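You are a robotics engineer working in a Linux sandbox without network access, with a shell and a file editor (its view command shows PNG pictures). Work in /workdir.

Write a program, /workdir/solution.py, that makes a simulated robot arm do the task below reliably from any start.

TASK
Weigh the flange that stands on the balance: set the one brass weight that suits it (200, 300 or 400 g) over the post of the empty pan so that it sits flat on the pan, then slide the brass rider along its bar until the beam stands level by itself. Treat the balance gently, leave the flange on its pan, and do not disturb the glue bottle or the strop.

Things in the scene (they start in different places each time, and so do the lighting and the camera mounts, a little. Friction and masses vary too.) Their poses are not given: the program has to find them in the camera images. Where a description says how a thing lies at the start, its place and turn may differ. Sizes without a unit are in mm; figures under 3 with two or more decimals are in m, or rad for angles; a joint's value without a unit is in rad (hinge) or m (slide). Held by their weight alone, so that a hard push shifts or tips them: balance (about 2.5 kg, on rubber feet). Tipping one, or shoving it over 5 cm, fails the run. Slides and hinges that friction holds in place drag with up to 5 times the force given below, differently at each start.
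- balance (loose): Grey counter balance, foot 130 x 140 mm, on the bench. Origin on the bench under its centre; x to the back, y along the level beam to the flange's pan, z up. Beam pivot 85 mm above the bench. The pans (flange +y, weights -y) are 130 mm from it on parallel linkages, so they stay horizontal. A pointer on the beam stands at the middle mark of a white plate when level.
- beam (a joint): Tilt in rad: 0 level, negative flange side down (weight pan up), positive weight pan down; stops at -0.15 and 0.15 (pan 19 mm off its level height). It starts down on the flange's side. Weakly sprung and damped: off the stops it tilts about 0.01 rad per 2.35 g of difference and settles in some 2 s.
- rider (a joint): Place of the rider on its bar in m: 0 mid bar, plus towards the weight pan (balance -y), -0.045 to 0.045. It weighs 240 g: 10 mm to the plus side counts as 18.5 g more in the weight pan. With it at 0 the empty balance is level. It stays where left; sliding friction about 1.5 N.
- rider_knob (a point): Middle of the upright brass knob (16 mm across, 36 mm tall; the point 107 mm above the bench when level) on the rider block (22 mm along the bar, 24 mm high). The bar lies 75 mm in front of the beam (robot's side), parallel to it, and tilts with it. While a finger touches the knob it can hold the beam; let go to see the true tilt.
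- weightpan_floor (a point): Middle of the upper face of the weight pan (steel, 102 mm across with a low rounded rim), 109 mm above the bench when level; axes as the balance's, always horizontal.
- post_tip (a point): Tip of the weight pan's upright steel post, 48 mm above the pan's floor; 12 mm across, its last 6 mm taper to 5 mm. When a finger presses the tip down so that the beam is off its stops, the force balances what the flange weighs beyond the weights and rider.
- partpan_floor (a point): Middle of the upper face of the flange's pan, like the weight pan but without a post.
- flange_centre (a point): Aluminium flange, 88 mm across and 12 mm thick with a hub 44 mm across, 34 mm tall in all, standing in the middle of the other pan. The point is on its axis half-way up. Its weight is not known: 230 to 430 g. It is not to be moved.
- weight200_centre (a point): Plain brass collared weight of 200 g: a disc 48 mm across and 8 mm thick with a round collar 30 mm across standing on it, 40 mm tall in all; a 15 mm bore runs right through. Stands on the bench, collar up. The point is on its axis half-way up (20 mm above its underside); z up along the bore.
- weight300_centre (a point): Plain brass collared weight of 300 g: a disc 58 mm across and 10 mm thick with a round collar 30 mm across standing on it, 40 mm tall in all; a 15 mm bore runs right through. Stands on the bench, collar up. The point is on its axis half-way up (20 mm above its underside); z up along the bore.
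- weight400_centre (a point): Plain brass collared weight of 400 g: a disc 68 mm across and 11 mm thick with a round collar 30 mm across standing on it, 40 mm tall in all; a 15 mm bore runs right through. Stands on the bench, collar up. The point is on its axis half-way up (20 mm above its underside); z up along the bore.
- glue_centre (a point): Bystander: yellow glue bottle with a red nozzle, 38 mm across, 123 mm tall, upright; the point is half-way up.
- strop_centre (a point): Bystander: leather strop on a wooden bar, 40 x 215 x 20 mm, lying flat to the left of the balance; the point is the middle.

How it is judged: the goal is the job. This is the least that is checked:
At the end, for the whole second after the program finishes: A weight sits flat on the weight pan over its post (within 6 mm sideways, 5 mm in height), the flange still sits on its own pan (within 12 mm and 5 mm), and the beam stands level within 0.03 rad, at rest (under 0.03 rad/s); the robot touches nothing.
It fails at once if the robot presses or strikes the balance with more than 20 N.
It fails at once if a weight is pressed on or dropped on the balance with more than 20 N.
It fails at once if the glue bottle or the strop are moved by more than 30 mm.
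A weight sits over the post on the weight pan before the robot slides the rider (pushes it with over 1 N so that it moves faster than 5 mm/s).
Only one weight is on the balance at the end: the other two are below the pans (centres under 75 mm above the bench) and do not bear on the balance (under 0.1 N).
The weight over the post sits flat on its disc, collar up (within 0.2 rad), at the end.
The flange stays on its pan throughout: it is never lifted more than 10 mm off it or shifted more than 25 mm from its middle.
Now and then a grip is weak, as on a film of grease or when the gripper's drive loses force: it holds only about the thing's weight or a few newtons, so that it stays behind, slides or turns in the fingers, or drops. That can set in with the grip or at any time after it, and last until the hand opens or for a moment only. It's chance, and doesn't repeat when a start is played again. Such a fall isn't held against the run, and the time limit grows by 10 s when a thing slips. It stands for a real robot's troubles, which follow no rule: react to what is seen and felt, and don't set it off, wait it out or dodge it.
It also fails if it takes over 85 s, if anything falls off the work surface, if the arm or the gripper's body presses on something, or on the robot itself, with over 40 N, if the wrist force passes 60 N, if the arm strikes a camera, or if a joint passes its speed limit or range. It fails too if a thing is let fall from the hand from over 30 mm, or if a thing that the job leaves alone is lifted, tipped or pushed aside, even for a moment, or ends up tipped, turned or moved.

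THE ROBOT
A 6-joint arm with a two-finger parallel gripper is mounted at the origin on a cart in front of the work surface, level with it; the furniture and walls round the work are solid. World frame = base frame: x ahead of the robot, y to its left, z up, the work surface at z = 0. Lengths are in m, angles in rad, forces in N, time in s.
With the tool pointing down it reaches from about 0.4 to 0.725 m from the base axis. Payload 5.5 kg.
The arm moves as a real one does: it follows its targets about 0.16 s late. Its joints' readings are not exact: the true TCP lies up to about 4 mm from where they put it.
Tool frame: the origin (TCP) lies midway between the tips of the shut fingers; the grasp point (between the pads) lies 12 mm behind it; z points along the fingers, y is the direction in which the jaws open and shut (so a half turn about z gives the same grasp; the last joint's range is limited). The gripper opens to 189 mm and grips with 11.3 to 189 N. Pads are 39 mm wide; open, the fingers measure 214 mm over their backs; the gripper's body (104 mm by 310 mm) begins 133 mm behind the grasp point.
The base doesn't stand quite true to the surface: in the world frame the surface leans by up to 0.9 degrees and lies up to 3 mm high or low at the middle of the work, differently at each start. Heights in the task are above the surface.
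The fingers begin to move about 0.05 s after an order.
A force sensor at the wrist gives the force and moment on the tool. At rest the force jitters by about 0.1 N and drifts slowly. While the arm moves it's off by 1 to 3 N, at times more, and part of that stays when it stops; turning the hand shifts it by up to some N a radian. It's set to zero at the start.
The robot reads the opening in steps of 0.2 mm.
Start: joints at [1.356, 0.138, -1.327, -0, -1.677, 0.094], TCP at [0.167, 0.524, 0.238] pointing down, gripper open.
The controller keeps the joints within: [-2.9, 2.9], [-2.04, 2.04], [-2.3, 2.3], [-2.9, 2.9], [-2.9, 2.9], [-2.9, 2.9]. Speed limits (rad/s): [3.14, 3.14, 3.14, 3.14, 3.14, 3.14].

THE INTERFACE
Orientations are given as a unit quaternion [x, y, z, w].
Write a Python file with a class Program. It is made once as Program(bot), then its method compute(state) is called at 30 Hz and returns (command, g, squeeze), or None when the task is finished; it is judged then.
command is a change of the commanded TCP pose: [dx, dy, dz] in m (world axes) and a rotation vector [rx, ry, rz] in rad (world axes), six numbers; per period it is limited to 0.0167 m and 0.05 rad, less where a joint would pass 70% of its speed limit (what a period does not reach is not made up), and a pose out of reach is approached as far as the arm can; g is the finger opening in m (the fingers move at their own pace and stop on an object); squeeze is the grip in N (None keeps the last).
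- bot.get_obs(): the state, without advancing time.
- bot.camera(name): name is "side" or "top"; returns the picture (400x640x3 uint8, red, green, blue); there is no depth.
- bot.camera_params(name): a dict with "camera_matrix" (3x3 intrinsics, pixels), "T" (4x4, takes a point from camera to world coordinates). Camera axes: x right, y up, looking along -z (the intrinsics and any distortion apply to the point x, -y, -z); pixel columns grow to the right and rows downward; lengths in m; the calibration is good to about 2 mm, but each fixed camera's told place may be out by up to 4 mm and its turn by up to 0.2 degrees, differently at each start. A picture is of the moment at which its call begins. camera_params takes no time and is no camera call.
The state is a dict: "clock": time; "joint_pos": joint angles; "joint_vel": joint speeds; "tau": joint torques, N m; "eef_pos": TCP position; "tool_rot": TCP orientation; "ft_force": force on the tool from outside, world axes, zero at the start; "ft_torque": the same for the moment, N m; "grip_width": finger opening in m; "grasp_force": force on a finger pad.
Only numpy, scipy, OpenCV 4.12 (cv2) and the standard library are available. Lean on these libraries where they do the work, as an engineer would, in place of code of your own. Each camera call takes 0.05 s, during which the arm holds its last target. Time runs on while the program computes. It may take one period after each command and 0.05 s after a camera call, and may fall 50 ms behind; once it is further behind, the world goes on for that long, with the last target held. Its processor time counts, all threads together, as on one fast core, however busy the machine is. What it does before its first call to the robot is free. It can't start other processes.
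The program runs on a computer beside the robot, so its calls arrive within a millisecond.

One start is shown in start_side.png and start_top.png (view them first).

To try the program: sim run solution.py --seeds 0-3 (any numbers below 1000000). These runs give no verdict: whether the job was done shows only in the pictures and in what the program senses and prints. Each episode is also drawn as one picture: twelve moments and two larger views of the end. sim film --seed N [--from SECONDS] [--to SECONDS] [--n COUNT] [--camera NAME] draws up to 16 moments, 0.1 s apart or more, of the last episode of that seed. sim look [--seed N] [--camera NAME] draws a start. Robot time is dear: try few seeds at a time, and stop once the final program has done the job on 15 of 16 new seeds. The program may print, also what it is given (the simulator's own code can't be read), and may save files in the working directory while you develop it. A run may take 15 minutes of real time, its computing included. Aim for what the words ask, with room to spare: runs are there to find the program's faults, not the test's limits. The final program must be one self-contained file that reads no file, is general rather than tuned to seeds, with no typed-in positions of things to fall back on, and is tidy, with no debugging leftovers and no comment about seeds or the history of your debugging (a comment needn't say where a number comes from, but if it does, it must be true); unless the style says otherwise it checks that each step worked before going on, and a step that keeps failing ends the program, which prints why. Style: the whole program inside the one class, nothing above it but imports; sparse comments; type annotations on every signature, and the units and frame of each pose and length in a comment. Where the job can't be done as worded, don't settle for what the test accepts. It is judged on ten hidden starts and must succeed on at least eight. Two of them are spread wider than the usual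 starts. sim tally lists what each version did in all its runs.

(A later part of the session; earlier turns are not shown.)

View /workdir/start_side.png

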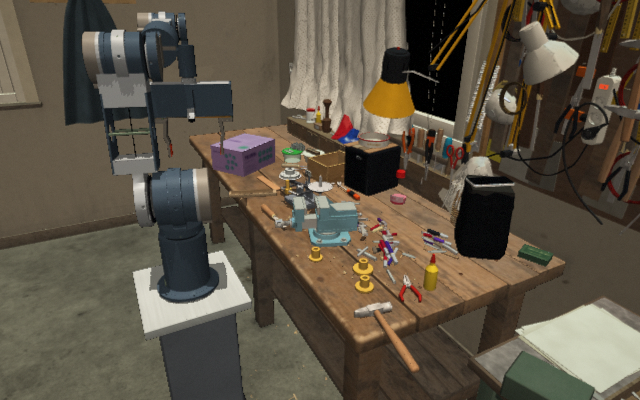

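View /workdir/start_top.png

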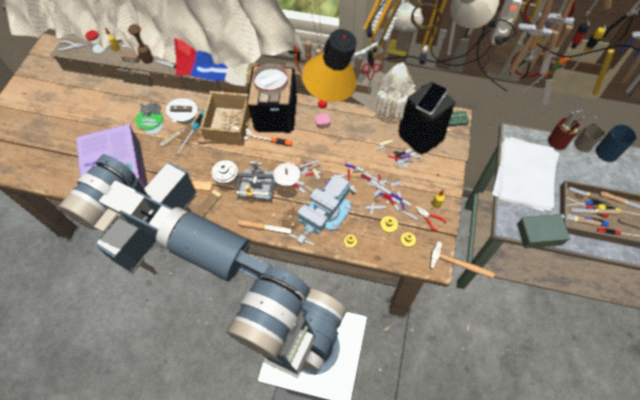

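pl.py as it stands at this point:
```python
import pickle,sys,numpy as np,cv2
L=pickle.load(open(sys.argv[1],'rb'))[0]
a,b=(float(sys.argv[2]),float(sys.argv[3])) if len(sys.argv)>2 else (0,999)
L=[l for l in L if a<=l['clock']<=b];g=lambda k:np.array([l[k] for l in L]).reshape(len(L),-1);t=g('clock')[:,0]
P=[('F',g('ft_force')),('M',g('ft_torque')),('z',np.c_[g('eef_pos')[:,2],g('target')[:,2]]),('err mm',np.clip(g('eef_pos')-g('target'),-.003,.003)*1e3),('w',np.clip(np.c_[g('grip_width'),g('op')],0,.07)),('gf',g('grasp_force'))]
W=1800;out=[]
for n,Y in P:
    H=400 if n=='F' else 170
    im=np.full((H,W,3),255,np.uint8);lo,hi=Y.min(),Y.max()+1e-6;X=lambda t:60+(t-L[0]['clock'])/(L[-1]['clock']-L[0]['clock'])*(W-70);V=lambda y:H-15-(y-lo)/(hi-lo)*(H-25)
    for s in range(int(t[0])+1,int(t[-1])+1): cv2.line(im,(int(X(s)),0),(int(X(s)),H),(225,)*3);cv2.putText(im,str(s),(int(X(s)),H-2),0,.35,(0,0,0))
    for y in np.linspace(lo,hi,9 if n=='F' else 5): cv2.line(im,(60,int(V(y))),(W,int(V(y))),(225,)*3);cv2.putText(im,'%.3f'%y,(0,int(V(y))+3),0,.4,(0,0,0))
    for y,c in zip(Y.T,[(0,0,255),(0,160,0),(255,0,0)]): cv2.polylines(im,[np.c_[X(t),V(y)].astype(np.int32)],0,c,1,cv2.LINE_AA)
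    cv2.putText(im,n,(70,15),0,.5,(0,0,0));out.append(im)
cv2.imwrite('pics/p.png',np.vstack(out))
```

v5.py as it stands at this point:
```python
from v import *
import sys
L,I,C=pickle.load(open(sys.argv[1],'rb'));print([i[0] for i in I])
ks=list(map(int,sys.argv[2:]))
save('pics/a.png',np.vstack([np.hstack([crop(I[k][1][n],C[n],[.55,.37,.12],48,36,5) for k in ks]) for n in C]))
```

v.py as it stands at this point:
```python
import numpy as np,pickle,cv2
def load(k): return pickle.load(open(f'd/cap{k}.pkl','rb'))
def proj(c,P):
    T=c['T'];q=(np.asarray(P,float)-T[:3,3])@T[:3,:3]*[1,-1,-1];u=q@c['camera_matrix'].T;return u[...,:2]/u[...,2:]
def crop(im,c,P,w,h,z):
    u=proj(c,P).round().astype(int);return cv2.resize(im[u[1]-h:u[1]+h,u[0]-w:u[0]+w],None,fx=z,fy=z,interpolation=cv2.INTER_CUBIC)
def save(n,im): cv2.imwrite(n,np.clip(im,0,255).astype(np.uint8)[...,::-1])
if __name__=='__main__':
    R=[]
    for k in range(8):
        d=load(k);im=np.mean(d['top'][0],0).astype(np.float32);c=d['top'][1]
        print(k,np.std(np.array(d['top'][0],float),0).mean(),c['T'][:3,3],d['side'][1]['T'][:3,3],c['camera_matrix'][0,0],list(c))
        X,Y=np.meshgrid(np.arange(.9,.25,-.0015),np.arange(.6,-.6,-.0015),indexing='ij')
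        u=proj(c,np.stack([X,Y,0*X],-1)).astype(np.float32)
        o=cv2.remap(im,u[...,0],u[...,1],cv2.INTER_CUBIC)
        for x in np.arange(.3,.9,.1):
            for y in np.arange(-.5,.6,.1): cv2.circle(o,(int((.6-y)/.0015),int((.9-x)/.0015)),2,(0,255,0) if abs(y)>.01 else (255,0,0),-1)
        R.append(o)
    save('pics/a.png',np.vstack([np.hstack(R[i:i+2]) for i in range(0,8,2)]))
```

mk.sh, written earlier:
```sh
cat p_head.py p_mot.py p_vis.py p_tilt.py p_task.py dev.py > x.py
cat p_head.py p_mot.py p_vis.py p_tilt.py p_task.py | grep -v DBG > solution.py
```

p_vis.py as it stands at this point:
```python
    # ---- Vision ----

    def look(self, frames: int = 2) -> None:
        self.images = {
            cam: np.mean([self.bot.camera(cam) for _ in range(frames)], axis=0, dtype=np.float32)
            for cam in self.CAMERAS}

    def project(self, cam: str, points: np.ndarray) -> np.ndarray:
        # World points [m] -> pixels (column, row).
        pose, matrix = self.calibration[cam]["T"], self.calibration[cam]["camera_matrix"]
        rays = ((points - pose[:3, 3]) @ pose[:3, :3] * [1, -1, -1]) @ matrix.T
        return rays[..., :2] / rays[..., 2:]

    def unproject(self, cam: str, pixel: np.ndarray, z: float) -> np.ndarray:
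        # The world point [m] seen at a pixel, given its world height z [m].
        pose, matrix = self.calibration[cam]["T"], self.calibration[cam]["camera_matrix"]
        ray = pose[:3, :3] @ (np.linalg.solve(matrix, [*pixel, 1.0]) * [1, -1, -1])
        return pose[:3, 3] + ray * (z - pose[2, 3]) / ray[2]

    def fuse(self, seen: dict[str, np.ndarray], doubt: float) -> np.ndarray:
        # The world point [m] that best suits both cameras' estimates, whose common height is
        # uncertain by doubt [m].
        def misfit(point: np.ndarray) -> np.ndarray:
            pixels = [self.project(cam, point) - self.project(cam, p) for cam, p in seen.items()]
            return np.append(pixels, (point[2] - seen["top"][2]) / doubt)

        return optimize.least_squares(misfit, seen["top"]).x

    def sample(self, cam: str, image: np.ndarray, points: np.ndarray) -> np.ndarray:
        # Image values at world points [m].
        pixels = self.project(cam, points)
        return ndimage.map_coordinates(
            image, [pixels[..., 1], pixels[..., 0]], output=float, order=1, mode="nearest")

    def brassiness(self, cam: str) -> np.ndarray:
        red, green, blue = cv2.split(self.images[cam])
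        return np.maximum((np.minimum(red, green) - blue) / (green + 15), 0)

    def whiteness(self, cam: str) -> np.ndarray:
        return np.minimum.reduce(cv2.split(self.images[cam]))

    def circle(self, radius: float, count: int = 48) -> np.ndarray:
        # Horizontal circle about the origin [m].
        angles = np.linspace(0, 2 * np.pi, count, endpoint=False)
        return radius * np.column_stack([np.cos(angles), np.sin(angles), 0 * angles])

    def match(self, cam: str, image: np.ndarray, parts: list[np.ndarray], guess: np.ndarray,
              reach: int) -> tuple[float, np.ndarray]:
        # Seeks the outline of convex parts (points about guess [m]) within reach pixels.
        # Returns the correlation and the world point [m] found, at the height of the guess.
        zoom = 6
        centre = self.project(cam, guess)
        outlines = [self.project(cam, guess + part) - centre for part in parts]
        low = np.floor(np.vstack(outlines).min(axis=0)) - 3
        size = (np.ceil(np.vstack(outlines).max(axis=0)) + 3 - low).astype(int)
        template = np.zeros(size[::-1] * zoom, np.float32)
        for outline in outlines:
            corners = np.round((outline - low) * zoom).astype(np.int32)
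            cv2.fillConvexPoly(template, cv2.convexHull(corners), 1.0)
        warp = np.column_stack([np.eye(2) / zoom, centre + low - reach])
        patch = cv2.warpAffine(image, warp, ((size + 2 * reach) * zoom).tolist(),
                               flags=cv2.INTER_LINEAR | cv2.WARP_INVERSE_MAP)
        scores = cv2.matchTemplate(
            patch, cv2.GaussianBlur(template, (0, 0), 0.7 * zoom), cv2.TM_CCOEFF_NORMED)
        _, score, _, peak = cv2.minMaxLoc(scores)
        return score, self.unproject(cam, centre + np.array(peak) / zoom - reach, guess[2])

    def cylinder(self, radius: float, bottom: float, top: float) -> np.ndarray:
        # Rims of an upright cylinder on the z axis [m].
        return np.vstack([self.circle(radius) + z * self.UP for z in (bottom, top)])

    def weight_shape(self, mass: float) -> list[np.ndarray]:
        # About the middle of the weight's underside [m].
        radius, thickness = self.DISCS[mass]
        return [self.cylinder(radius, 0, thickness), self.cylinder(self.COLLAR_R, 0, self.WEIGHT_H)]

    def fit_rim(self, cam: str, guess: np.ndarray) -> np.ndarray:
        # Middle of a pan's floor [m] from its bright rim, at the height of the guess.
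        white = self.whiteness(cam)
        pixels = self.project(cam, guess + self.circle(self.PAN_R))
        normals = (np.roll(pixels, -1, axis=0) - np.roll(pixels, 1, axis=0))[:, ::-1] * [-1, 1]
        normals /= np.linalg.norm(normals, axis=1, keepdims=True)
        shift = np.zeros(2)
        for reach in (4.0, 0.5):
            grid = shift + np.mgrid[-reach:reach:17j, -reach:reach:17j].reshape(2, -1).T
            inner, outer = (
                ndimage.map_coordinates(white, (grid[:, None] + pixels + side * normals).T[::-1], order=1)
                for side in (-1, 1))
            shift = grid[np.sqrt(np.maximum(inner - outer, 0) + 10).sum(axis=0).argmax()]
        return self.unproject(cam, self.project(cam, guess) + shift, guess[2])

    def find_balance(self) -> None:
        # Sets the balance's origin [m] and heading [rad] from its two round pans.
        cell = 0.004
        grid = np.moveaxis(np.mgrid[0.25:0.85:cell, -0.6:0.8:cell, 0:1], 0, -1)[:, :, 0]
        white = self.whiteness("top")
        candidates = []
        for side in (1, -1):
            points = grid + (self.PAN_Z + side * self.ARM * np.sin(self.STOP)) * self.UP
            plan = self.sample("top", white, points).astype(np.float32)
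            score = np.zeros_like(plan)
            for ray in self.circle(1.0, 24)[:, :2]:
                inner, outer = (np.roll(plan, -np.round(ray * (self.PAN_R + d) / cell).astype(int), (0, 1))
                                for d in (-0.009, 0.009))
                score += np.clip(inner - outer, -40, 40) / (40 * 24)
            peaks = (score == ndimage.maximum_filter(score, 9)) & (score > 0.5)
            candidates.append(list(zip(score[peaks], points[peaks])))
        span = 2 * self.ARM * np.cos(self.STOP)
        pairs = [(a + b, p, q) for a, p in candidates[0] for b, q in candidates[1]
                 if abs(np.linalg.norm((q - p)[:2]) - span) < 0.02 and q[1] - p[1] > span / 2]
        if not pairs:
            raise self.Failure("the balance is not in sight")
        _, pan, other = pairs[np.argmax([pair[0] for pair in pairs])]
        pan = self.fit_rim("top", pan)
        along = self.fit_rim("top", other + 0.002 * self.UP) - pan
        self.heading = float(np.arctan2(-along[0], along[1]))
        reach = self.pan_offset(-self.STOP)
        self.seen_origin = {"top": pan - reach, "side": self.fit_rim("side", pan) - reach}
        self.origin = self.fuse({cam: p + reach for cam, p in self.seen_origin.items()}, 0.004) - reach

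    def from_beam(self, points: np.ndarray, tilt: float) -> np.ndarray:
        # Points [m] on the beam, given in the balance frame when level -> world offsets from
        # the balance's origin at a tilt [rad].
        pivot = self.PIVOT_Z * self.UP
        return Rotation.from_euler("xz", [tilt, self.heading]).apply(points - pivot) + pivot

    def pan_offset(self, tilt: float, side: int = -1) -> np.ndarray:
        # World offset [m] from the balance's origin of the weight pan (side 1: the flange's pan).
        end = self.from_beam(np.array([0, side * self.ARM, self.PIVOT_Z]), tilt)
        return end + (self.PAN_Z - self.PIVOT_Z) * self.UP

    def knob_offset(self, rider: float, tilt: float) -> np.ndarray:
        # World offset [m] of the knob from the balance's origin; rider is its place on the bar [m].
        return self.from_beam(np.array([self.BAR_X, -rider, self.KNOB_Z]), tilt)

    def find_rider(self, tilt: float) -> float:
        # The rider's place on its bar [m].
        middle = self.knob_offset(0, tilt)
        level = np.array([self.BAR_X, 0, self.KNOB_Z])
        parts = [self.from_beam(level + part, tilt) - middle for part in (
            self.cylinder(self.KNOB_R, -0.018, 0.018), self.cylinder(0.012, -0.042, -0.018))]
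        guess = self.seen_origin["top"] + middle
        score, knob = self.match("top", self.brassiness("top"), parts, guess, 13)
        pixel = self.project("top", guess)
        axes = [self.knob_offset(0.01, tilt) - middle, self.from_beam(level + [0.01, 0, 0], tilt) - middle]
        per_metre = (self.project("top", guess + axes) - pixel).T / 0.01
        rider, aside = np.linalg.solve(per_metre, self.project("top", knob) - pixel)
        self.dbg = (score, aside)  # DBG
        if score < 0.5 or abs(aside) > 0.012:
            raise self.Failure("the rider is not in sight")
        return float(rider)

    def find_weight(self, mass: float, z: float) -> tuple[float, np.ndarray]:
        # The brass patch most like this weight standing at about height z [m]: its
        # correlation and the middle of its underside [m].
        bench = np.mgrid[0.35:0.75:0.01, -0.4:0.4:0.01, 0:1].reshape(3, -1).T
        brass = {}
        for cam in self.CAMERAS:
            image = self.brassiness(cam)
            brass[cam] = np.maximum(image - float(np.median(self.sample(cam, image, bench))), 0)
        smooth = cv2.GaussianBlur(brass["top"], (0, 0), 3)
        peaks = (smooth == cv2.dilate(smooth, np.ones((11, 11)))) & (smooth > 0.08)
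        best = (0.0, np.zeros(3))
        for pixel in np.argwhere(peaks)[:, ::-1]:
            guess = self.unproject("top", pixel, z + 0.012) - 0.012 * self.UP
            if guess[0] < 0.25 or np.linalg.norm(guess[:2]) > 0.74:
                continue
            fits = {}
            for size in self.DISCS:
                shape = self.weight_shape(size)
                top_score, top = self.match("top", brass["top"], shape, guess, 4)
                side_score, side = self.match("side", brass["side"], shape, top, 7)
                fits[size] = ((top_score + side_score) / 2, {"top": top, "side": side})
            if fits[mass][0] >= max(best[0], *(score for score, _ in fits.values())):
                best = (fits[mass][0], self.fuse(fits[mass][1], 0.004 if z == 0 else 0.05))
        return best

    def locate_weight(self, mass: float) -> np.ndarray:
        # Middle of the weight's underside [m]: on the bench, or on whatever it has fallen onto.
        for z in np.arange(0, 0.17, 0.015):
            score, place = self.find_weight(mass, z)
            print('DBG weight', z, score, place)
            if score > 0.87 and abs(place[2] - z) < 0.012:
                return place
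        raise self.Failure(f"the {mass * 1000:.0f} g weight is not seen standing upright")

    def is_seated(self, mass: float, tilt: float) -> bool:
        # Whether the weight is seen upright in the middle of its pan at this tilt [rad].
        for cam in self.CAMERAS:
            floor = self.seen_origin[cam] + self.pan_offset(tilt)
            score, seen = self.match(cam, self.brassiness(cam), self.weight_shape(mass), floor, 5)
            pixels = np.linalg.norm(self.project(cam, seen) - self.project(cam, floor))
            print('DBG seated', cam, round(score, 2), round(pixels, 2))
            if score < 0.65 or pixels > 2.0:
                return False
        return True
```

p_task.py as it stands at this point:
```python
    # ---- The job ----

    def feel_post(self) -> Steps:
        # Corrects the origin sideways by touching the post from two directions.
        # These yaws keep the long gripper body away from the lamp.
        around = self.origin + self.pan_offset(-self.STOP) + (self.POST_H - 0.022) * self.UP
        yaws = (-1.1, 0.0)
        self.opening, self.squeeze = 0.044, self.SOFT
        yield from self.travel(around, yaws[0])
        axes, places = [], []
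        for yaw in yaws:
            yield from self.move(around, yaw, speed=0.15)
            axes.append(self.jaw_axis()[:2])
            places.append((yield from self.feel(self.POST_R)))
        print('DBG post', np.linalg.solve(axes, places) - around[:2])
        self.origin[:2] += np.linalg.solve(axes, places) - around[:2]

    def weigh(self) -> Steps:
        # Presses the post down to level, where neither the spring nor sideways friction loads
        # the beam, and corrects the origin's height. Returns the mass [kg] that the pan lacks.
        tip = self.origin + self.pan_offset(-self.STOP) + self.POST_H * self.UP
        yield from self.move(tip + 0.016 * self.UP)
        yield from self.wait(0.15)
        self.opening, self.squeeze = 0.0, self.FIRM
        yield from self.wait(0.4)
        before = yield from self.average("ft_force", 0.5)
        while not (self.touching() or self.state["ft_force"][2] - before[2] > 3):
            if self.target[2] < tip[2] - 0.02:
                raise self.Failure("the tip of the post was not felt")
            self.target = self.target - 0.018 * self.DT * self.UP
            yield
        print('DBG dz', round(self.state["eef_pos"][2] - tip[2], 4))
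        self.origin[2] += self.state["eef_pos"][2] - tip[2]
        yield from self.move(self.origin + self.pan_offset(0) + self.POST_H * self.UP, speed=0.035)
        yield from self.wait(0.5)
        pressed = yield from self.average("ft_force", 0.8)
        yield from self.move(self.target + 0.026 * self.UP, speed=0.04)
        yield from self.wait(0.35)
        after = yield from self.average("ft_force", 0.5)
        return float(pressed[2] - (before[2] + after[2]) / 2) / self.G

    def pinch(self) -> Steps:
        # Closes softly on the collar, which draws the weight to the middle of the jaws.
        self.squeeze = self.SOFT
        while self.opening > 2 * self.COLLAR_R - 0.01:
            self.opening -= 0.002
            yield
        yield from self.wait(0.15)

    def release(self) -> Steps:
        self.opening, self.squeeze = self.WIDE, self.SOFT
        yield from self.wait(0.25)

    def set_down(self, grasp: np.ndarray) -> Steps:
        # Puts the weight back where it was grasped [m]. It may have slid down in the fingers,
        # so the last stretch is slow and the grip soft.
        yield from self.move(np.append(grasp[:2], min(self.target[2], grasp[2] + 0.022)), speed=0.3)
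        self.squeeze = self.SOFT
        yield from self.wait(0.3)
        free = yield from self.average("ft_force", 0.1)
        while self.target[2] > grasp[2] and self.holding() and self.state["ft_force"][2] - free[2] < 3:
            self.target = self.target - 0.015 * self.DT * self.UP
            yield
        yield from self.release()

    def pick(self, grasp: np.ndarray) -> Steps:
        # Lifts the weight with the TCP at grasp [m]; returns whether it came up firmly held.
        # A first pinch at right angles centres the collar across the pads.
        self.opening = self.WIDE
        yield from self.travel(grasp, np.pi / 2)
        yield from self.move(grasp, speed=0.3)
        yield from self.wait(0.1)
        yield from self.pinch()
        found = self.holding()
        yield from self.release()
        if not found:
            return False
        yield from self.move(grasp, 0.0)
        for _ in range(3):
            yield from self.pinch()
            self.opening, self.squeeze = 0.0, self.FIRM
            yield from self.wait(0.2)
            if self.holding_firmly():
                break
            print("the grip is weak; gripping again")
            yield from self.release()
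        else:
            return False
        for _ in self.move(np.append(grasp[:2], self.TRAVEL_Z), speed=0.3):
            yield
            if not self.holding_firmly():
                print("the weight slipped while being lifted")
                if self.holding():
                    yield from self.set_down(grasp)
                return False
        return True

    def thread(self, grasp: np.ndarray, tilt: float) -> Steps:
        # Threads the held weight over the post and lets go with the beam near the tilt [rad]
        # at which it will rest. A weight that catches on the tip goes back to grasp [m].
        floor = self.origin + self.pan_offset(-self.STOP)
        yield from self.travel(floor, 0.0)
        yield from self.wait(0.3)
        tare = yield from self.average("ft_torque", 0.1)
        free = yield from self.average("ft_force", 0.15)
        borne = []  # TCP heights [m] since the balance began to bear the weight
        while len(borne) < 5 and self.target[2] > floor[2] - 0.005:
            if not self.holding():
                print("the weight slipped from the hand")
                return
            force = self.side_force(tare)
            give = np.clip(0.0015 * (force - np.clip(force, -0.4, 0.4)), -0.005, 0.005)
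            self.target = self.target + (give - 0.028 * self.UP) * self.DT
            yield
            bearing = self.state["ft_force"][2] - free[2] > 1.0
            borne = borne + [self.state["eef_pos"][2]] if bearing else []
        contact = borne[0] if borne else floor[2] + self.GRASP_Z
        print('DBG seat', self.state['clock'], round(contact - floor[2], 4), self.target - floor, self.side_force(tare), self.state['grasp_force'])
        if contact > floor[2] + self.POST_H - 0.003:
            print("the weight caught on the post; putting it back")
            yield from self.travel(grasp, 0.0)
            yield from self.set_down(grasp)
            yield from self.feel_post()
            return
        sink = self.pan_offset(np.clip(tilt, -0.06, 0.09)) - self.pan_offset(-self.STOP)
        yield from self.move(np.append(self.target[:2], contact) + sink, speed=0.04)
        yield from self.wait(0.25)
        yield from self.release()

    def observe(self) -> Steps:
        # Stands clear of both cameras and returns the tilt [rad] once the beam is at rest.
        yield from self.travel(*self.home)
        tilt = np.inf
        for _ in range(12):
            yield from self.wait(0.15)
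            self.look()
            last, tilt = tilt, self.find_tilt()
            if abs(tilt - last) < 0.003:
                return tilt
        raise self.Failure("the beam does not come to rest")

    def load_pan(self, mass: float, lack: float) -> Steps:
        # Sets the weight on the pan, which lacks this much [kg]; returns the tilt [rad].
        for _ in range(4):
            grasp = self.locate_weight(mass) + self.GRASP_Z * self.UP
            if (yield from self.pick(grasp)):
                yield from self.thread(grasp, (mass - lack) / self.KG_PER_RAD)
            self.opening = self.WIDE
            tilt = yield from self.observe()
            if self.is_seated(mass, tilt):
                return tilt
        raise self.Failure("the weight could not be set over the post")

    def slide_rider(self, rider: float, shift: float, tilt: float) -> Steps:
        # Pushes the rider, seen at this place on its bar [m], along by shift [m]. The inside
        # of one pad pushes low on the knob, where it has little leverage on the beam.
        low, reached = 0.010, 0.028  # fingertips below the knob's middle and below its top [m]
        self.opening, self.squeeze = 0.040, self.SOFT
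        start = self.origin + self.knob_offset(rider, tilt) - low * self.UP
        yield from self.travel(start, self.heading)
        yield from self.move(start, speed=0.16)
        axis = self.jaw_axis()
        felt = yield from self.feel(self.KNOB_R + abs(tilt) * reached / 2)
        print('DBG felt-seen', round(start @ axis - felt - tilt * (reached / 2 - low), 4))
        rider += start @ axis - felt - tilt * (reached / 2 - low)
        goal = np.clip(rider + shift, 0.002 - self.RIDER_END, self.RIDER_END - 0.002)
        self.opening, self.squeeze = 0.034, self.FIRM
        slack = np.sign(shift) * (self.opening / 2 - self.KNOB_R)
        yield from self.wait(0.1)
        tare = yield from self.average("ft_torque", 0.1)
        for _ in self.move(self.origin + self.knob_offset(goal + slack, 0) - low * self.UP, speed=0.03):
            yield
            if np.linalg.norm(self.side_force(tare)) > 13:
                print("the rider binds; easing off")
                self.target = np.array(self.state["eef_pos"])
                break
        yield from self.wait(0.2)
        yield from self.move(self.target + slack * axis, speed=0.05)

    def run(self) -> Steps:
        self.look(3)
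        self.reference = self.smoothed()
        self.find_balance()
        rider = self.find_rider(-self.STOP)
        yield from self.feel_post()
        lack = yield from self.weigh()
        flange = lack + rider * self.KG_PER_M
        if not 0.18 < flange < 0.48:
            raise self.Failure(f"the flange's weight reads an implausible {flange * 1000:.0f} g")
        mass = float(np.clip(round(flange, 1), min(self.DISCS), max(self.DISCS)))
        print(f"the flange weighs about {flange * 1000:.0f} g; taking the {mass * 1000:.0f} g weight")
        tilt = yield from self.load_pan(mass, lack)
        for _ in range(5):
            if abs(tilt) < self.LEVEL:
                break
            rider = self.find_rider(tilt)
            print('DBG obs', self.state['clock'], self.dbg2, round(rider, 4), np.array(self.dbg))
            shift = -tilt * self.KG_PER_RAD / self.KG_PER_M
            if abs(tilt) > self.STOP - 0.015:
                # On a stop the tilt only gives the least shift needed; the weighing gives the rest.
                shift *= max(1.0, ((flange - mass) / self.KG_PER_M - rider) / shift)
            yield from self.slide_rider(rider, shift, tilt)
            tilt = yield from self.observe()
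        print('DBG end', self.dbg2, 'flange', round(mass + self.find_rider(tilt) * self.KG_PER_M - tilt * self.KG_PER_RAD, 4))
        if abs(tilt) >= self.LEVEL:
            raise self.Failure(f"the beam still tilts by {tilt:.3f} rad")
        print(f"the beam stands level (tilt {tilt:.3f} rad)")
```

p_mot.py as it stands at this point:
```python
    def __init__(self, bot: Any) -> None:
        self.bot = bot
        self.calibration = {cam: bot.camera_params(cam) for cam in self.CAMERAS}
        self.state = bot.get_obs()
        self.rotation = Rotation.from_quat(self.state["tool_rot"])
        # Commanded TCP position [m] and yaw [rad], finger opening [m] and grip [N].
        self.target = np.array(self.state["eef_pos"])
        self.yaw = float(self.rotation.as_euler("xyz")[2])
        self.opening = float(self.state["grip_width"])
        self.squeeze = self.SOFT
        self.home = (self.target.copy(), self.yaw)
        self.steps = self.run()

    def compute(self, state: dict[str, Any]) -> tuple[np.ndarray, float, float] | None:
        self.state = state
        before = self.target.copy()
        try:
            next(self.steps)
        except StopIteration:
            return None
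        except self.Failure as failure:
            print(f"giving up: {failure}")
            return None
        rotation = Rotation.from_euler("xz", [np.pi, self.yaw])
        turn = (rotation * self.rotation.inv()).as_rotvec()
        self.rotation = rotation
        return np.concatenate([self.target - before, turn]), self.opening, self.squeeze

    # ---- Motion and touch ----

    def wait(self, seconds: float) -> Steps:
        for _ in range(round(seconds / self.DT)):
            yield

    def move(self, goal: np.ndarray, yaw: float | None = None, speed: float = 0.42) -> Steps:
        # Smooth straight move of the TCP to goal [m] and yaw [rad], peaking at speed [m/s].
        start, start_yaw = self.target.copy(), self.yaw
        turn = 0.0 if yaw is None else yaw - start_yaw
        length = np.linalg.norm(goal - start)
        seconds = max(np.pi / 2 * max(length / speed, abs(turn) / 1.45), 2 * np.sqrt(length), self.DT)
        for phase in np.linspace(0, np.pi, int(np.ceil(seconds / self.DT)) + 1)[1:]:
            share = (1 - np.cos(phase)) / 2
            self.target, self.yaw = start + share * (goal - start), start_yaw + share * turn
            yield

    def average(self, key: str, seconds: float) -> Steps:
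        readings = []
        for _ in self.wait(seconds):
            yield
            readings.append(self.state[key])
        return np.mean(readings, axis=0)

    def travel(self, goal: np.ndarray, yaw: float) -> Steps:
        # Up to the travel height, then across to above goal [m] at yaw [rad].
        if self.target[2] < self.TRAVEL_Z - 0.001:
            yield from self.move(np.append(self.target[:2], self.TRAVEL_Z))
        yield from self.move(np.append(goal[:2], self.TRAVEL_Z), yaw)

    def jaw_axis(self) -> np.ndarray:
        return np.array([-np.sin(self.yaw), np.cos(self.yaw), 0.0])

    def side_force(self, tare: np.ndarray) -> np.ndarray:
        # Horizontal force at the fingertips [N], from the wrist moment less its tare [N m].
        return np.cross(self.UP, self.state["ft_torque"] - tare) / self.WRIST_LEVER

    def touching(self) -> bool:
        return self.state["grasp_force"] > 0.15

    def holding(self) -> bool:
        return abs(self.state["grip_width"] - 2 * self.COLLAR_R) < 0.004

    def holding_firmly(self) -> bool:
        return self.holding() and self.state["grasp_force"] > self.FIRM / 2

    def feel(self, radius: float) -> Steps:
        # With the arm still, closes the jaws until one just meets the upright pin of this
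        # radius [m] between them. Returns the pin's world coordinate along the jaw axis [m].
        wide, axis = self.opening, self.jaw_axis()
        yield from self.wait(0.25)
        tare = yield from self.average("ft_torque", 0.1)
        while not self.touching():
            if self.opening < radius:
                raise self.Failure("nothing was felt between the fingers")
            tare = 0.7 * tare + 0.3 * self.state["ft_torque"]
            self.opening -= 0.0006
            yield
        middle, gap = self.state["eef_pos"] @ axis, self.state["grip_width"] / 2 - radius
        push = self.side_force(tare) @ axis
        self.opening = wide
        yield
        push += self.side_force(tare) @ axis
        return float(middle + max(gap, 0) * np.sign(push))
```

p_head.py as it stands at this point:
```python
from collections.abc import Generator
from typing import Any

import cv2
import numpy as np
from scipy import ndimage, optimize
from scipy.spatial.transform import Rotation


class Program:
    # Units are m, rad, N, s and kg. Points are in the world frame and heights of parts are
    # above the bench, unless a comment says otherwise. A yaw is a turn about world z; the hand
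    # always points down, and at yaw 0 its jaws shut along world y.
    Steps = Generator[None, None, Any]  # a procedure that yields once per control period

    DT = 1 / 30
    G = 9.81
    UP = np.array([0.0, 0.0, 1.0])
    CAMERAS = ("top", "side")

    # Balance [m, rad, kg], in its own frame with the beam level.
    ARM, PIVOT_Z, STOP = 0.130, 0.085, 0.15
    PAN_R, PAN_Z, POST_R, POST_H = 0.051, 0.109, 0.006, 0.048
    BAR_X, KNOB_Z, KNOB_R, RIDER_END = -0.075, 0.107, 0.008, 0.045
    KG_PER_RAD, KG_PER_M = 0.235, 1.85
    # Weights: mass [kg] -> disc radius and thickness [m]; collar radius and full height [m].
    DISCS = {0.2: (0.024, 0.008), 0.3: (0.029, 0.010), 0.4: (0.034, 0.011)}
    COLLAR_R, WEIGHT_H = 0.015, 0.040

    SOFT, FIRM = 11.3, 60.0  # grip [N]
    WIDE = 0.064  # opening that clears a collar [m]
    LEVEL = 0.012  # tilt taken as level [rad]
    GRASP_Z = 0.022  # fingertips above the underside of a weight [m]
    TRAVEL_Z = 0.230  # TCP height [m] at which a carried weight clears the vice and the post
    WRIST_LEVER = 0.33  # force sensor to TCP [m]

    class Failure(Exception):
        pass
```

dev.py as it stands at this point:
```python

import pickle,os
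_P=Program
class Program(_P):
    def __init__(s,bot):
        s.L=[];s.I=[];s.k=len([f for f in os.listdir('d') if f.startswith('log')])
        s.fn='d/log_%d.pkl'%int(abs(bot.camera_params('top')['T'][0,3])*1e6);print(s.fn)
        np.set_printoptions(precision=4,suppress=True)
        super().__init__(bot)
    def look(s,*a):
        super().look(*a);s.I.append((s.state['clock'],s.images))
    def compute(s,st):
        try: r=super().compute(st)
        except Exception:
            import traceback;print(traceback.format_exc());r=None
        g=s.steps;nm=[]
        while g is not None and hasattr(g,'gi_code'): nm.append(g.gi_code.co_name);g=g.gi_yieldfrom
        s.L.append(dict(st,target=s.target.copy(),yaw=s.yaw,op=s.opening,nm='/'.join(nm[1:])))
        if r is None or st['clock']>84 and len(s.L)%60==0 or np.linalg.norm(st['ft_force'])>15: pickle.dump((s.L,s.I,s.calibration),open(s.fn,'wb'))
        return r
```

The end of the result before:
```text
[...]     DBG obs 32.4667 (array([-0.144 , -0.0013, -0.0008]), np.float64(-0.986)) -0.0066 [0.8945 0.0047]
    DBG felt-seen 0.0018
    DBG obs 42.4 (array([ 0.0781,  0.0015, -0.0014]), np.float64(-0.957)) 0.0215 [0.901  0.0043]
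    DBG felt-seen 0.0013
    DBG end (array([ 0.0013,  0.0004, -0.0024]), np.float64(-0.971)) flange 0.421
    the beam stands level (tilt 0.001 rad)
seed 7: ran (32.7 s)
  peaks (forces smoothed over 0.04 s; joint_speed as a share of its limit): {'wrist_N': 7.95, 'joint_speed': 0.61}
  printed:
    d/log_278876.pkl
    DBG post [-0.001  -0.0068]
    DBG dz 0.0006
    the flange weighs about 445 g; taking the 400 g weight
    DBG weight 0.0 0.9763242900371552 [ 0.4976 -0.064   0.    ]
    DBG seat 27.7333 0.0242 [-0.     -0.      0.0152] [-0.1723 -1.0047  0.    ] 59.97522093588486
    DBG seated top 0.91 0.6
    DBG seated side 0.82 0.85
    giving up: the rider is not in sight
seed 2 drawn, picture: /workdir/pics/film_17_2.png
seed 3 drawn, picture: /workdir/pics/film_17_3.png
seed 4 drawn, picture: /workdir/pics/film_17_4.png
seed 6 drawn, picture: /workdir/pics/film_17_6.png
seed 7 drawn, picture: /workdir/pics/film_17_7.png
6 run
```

```bash
cd /workdir; cat > w.py <<'E'
import pickle,numpy as np,glob,os
np.set_printoptions(precision=3,suppress=True,linewidth=200)
for f in sorted(glob.glob('d/log*'),key=os.path.getmtime):
    L=pickle.load(open(f,'rb'))[0];G=[];p=None
    for l in L:
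        if l['nm']!=p:G.append([]);p=l['nm']
        G[-1].append(l)
    print(f)
    for S in G:
        if S[0]['nm'] in('weigh/average','load_pan/thread/average','weigh','load_pan/thread'):
            print('  ',S[0]['nm'][-14:].ljust(14),S[0]['clock'],np.median([l['ft_force'] for l in S],0),np.median([l['ft_torque'] for l in S],0),round(2*S[-1]['grasp_force'],3))
E
python3 w.py; python3 pl.py d/log_288832.pkl 8 16;python3 v5.py d/log_288832.pkl 0 1 3 -1
```

View /workdir/pics/p.png

```text
d/log_270604.pkl
   weigh/average  9.5 [ 2.055 -2.262 -0.188] [-0.07  -0.06  -0.025] 0.0
   weigh          10.0 [ 2.118 -2.345  0.085] [-0.069 -0.056 -0.026] 0.0
   weigh/average  12.1333 [ 3.247 -2.849  3.693] [-0.288 -0.369 -0.025] 3.688
   weigh/average  14.3 [ 2.099 -2.171 -0.041] [-0.068 -0.059 -0.023] 0.0
d/log_247614.pkl
   weigh/average  9.3 [-1.948  0.064  0.002] [ 0.009  0.021 -0.009] 0.0
   weigh          9.8 [-1.981  0.046  0.032] [ 0.006  0.021 -0.008] 0.0
   weigh/average  12.2 [-2.838 -2.003  3.784] [-0.586  0.25  -0.015] 4.206
   weigh/average  14.3667 [-2.067  0.126 -0.018] [ 0.009  0.021 -0.008] 0.0
d/log_292744.pkl
d/log_252015.pkl
   weigh/average  9.9 [ 0.21   1.528 -0.117] [ 0.054 -0.    -0.012] 0.0
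   weigh          10.4 [0.14  1.616 0.016] [ 0.056  0.005 -0.014] 0.0
   weigh/average  12.7 [-1.743  0.982  2.879] [-0.17   0.611 -0.018] 2.886
   weigh/average  14.8667 [ 0.253  1.455 -0.067] [ 0.049  0.004 -0.013] 0.0
   thread/average 25.7333 [ 0.214  1.684 -2.932] [ 0.051  0.017 -0.014] 119.998
   oad_pan/thread 25.9667 [ 0.05   1.65  -2.765] [ 0.049  0.02  -0.014] 120.002
d/log_294335.pkl
   weigh/average  10.1333 [ 0.032 -0.69  -0.292] [ 0.     0.015 -0.004] 0.0
   weigh          10.6333 [ 0.056 -0.633 -0.217] [-0.003  0.015 -0.006] 0.095
   weigh/average  13.0333 [-0.199  1.252  3.569] [ 0.575  0.092 -0.002] 3.223
   weigh/average  15.2 [ 0.059 -0.823 -0.309] [-0.003  0.009 -0.005] 0.0
   thread/average 27.1 [ 0.149 -0.801 -4.185] [ 0.008 -0.009 -0.006] 119.989
   oad_pan/thread 27.3333 [ 0.23  -0.679 -4.05 ] [ 0.002 -0.006 -0.004] 119.989
d/log_288832.pkl
   weigh/average  8.9667 [-0.632 -0.518 -0.219] [ 0.017  0.004 -0.006] 0.0
   weigh          9.4667 [-0.655 -0.503  0.021] [ 0.012  0.009 -0.01 ] 0.0
   weigh/average  11.9667 [-0.685 -0.088  3.31 ] [ 0.161  0.005 -0.008] 3.278
   weigh/average  14.1333 [-0.572 -0.424 -0.231] [ 0.013  0.009 -0.008] 0.0
   thread/average 25.8333 [-0.527 -0.498 -2.897] [ 0.018 -0.001 -0.007] 119.966
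   oad_pan/thread 26.0667 [-0.65  -0.508 -2.839] [ 0.016  0.005 -0.009] 119.961
d/log_266045.pkl
   weigh/average  9.3667 [ 0.97  -1.753 -0.081] [-0.037 -0.021  0.065] 0.0
   weigh          9.8667 [ 0.841 -1.678  0.074] [-0.043 -0.008  0.057] 0.247
   weigh/average  12.2667 [-0.57  -1.782  4.432] [-0.133  0.384  0.051] 4.278
   weigh/average  14.4333 [ 0.866 -1.402  0.051] [-0.037 -0.014  0.054] 0.0
   thread/average 25.5 [ 0.962 -1.343 -3.773] [-0.033 -0.001  0.055] 119.987
   oad_pan/thread 25.7333 [ 0.905 -1.472 -3.741] [-0.04   0.005  0.056] 119.993
d/log_278876.pkl
   weigh/average  9.1 [-0.175 -1.026 -0.394] [-0.015  0.017 -0.009] 0.0
   weigh          9.6 [-0.147 -1.033 -0.043] [-0.016  0.019 -0.009] 0.0
   weigh/average  11.8667 [ 1.642 -1.592  4.773] [-0.114 -0.491 -0.013] 4.594
   weigh/average  14.0333 [-0.142 -1.194 -0.247] [-0.021  0.016 -0.01 ] 0.0
   thread/average 24.5 [-0.217 -1.336 -4.002] [-0.007  0.01  -0.011] 119.944
   oad_pan/thread 24.7333 [-0.174 -1.14  -3.894] [-0.004  0.011 -0.01 ] 119.955
[0.0, 32.2, 32.5333, 42.0667, 42.4, 50.7667, 51.1]
```

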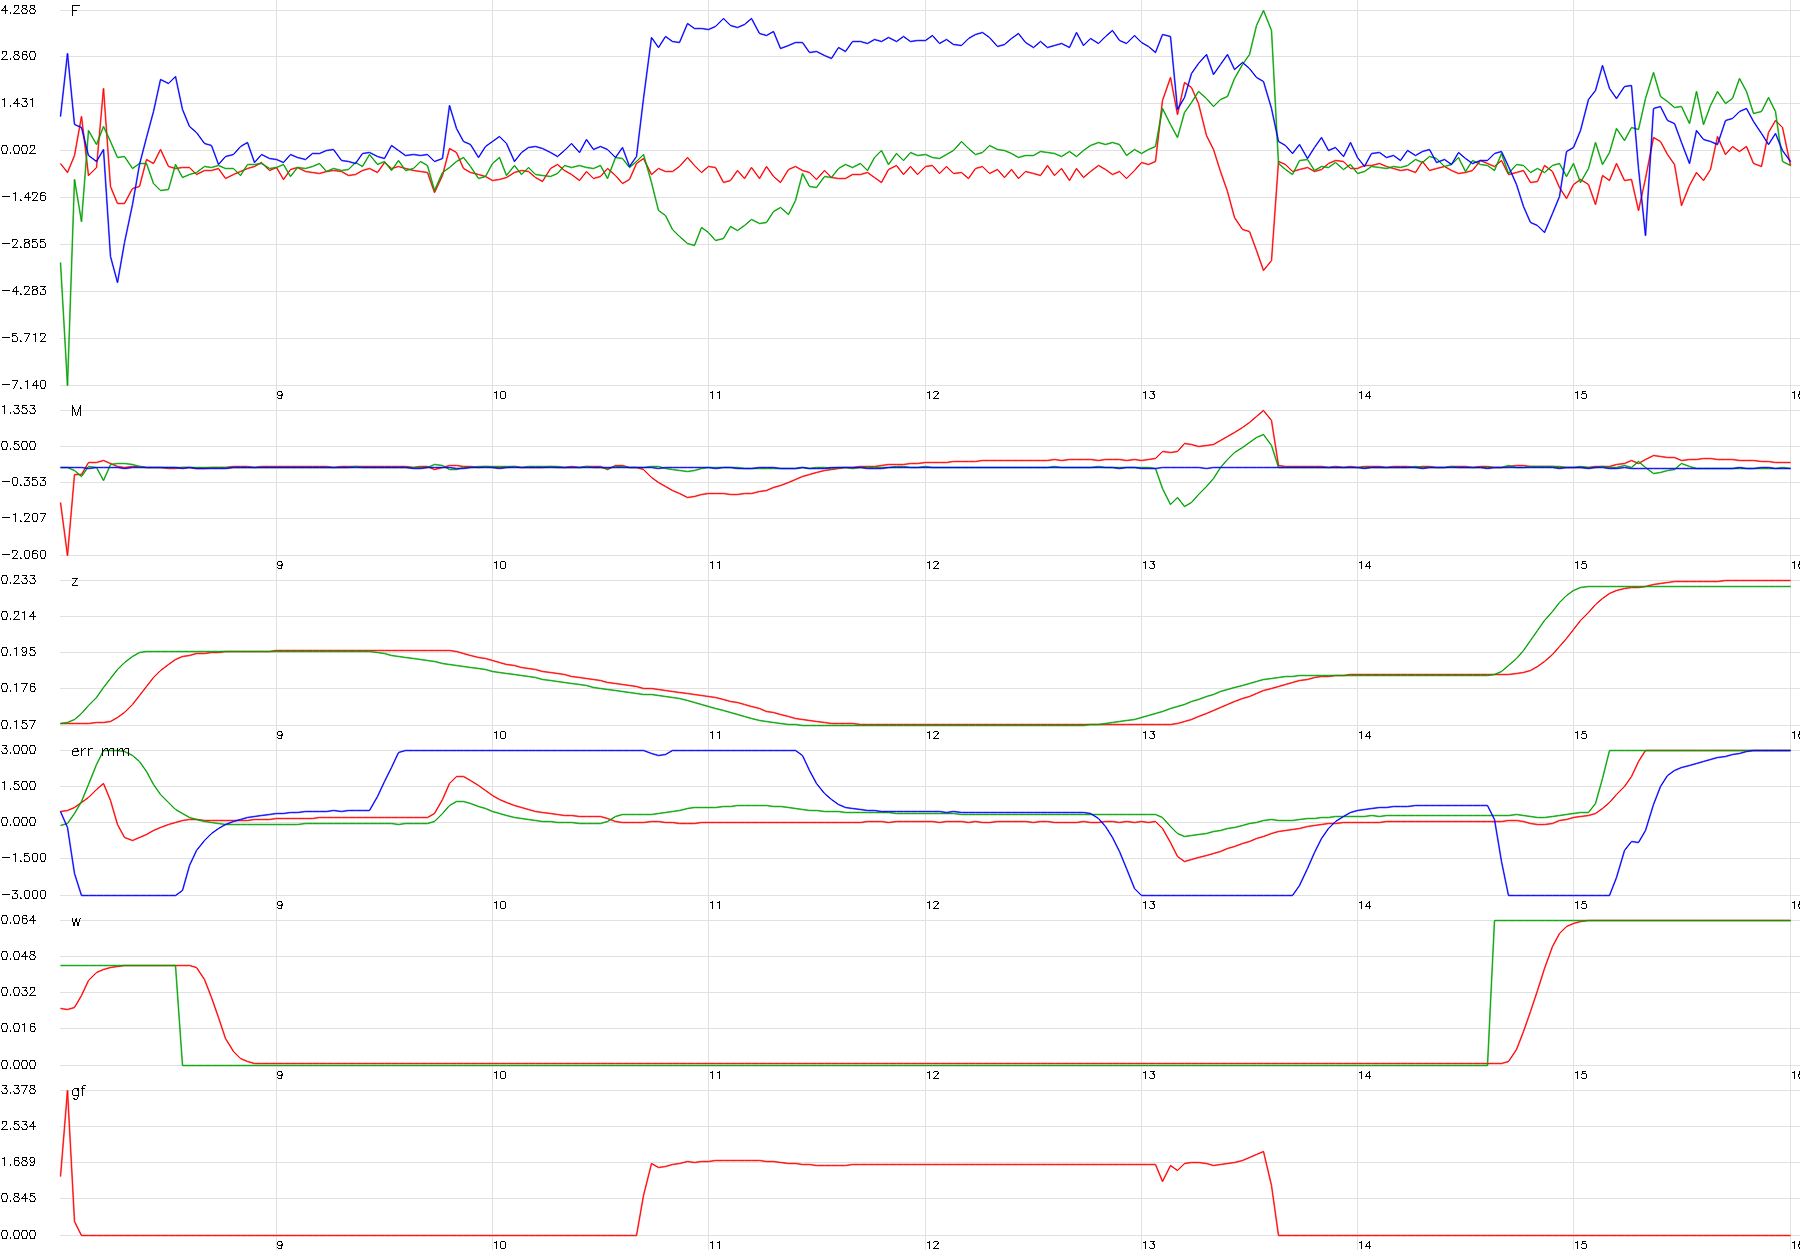

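```bash
cd /workdir; python3 - <<'E'
def rep(f,*ps):
    s=open(f).read()
    for a,b in ps:
        assert a in s,a
        s=s.replace(a,b)
    open(f,'w').write(s)
rep('p_vis.py',('''        score, knob = self.match("top", self.brassiness("top"), parts, guess, 13)
''','''        brass = self.brassiness("top")
        tries = [self.match("top", brass, parts, self.seen_origin["top"] + self.knob_offset(place, tilt), 2)
                 for place in np.linspace(-self.RIDER_END, self.RIDER_END, 10)]
        score, knob = tries[np.argmax([score for score, _ in tries])]
'''),('''        red, green, blue = cv2.split(self.images[cam])
        return np.maximum((np.minimum(red, green) - blue) / (green + 15), 0)
''','''        # How much yellower than the bench's wood each pixel is, in light or shade.
        red, green, blue = cv2.split(self.images[cam])
        yellow = (np.minimum(red, green) - blue) / (green + 15)
        bench = np.mgrid[0.35:0.75:0.01, -0.4:0.4:0.01, 0:1].reshape(3, -1).T  # within reach [m]
        return np.maximum(yellow - float(np.median(self.sample(cam, yellow, bench))), 0)
'''),('''        bench = np.mgrid[0.35:0.75:0.01, -0.4:0.4:0.01, 0:1].reshape(3, -1).T
        brass = {}
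        for cam in self.CAMERAS:
            image = self.brassiness(cam)
            brass[cam] = np.maximum(image - float(np.median(self.sample(cam, image, bench))), 0)
''','''        brass = {cam: self.brassiness(cam) for cam in self.CAMERAS}
'''))
rep('p_task.py',('''        before = yield from self.average("ft_force", 0.5)
        while not (self.touching() or self.state["ft_force"][2] - before[2] > 3):
''','''        # The sensor's offset depends on the way the arm last moved, so it is tared going down.
        free = [self.state["ft_force"][2]]
        while not (self.touching() or free[-1] - np.median(free) > 3.5):
'''),('''self.UP
            yield
        print('DBG dz\'''','''self.UP
            yield
            free.append(self.state["ft_force"][2])
        print('DBG dz\''''),('''        yield from self.wait(0.35)
        after = yield from self.average("ft_force", 0.5)
        return float(pressed[2] - (before[2] + after[2]) / 2) / self.G''','''        yield from self.wait(0.25)
        return float(pressed[2] - np.median(free[-24:])) / self.G'''),("tip + 0.016","tip + 0.022"))
rep('p_mot.py',("0.0006","0.0005"))
rep('p_head.py',("GRASP_Z = 0.022","GRASP_Z = 0.020"))
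E
sh mk.sh; cat > t2.py <<'E'
from v import *
import glob
exec(open('x.py').read().split('import pickle,os')[0].replace("print('DBG seated', cam, round(score, 2), round(pixels, 2))","print(round(score,2),round(pixels,2),end=' | ')"))
np.set_printoptions(precision=4,suppress=True)
for f in glob.glob('d/log*'):
    L,I,C=pickle.load(open(f,'rb'));p=Program.__new__(Program);p.calibration=C;p.images=I[0][1];p.reference=p.smoothed();p.find_balance();print(f,[round(p.find_weight(m,0)[0],2) for m in p.DISCS])
    for t,im in I[::2]:
        p.images=im;a=p.find_tilt()
        if t>0: p.is_seated(min(p.DISCS,key=lambda m:p.find_weight(m,0)[0]),a)
        print('  ',t,round(a,4),round(p.find_rider(a),4),np.array(p.dbg))
E
python3 t2.py
```

```text
d/log_294335.pkl [0.99, 0.98, 0.98]
   0.0 -0.15 0.0119 [0.8595 0.001 ]
0.87 0.33 | 0.91 0.47 |    34.3667 0.0316 0.0121 [0.8869 0.0008]
0.87 0.37 | 0.91 0.47 |    42.9667 0.0169 0.0096 [0.8813 0.0002]
0.88 0.33 | 0.92 0.47 |    51.5333 0.0092 0.009 [0.8826 0.0001]
d/log_270604.pkl [0.99, 0.99, 0.99]
   0.0 -0.15 0.0216 [0.8896 0.0039]
d/log_278876.pkl [0.95, 0.99, 0.98]
   0.0 -0.15 -0.037 [0.9108 0.0015]
0.91 0.47 | 0.93 0.69 |    31.2 -0.149 -0.0371 [0.9095 0.0015]
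d/log_292744.pkl [0.99, 0.98, 0.99]
   0.0 -0.15 -0.012 [ 0.8682 -0.0009]
d/log_252015.pkl [0.96, 0.95, 0.98]
   0.0 -0.15 0.0066 [ 0.8097 -0.0005]
0.85 0.24 | 0.87 0.37 |    33.1 0.1191 0.0056 [0.8615 0.0002]
0.85 0.37 | 0.87 0.53 |    42.4667 0.0064 -0.0095 [ 0.8326 -0.0008]
d/log_266045.pkl [0.97, 0.99, 0.99]
   0.0 -0.15 -0.0057 [0.849  0.0029]
0.86 0.37 | 0.86 0.6 |    32.4667 -0.144 -0.0057 [0.8535 0.0029]
0.86 0.33 | 0.88 0.37 |    42.4 0.0781 0.0223 [0.8818 0.0029]
0.85 0.33 | 0.87 0.53 |    51.2 0.0013 0.0123 [0.8893 0.0033]
d/log_247614.pkl [0.98, 0.98, 0.99]
   0.0 -0.15 0.0225 [0.8494 0.0023]
0.88 0.6 | 0.88 0.85 |    33.3667 0.1033 0.0239 [0.8713 0.001 ]
0.88 0.6 | 0.92 0.47 |    42.3167 -0.0273 0.0075 [0.8554 0.0012]
0.88 0.6 | 0.91 0.47 |    50.4083 -0.0138 0.0096 [0.8534 0.0011]
0.87 0.6 | 0.93 0.37 |    58.4083 -0.0034 0.0117 [0.8502 0.0011]
d/log_288832.pkl [0.99, 0.99, 0.99]
   0.0 -0.15 -0.0066 [0.8929 0.0014]
0.87 0.37 | 0.88 0.17 |    32.5333 -0.1467 -0.0071 [0.8929 0.0017]
0.87 0.37 | 0.92 0.0 |    42.4 0.0787 0.0246 [0.8901 0.0022]
0.87 0.33 | 0.9 0.0 |    51.1 0.0086 0.0152 [0.9039 0.0022]
```

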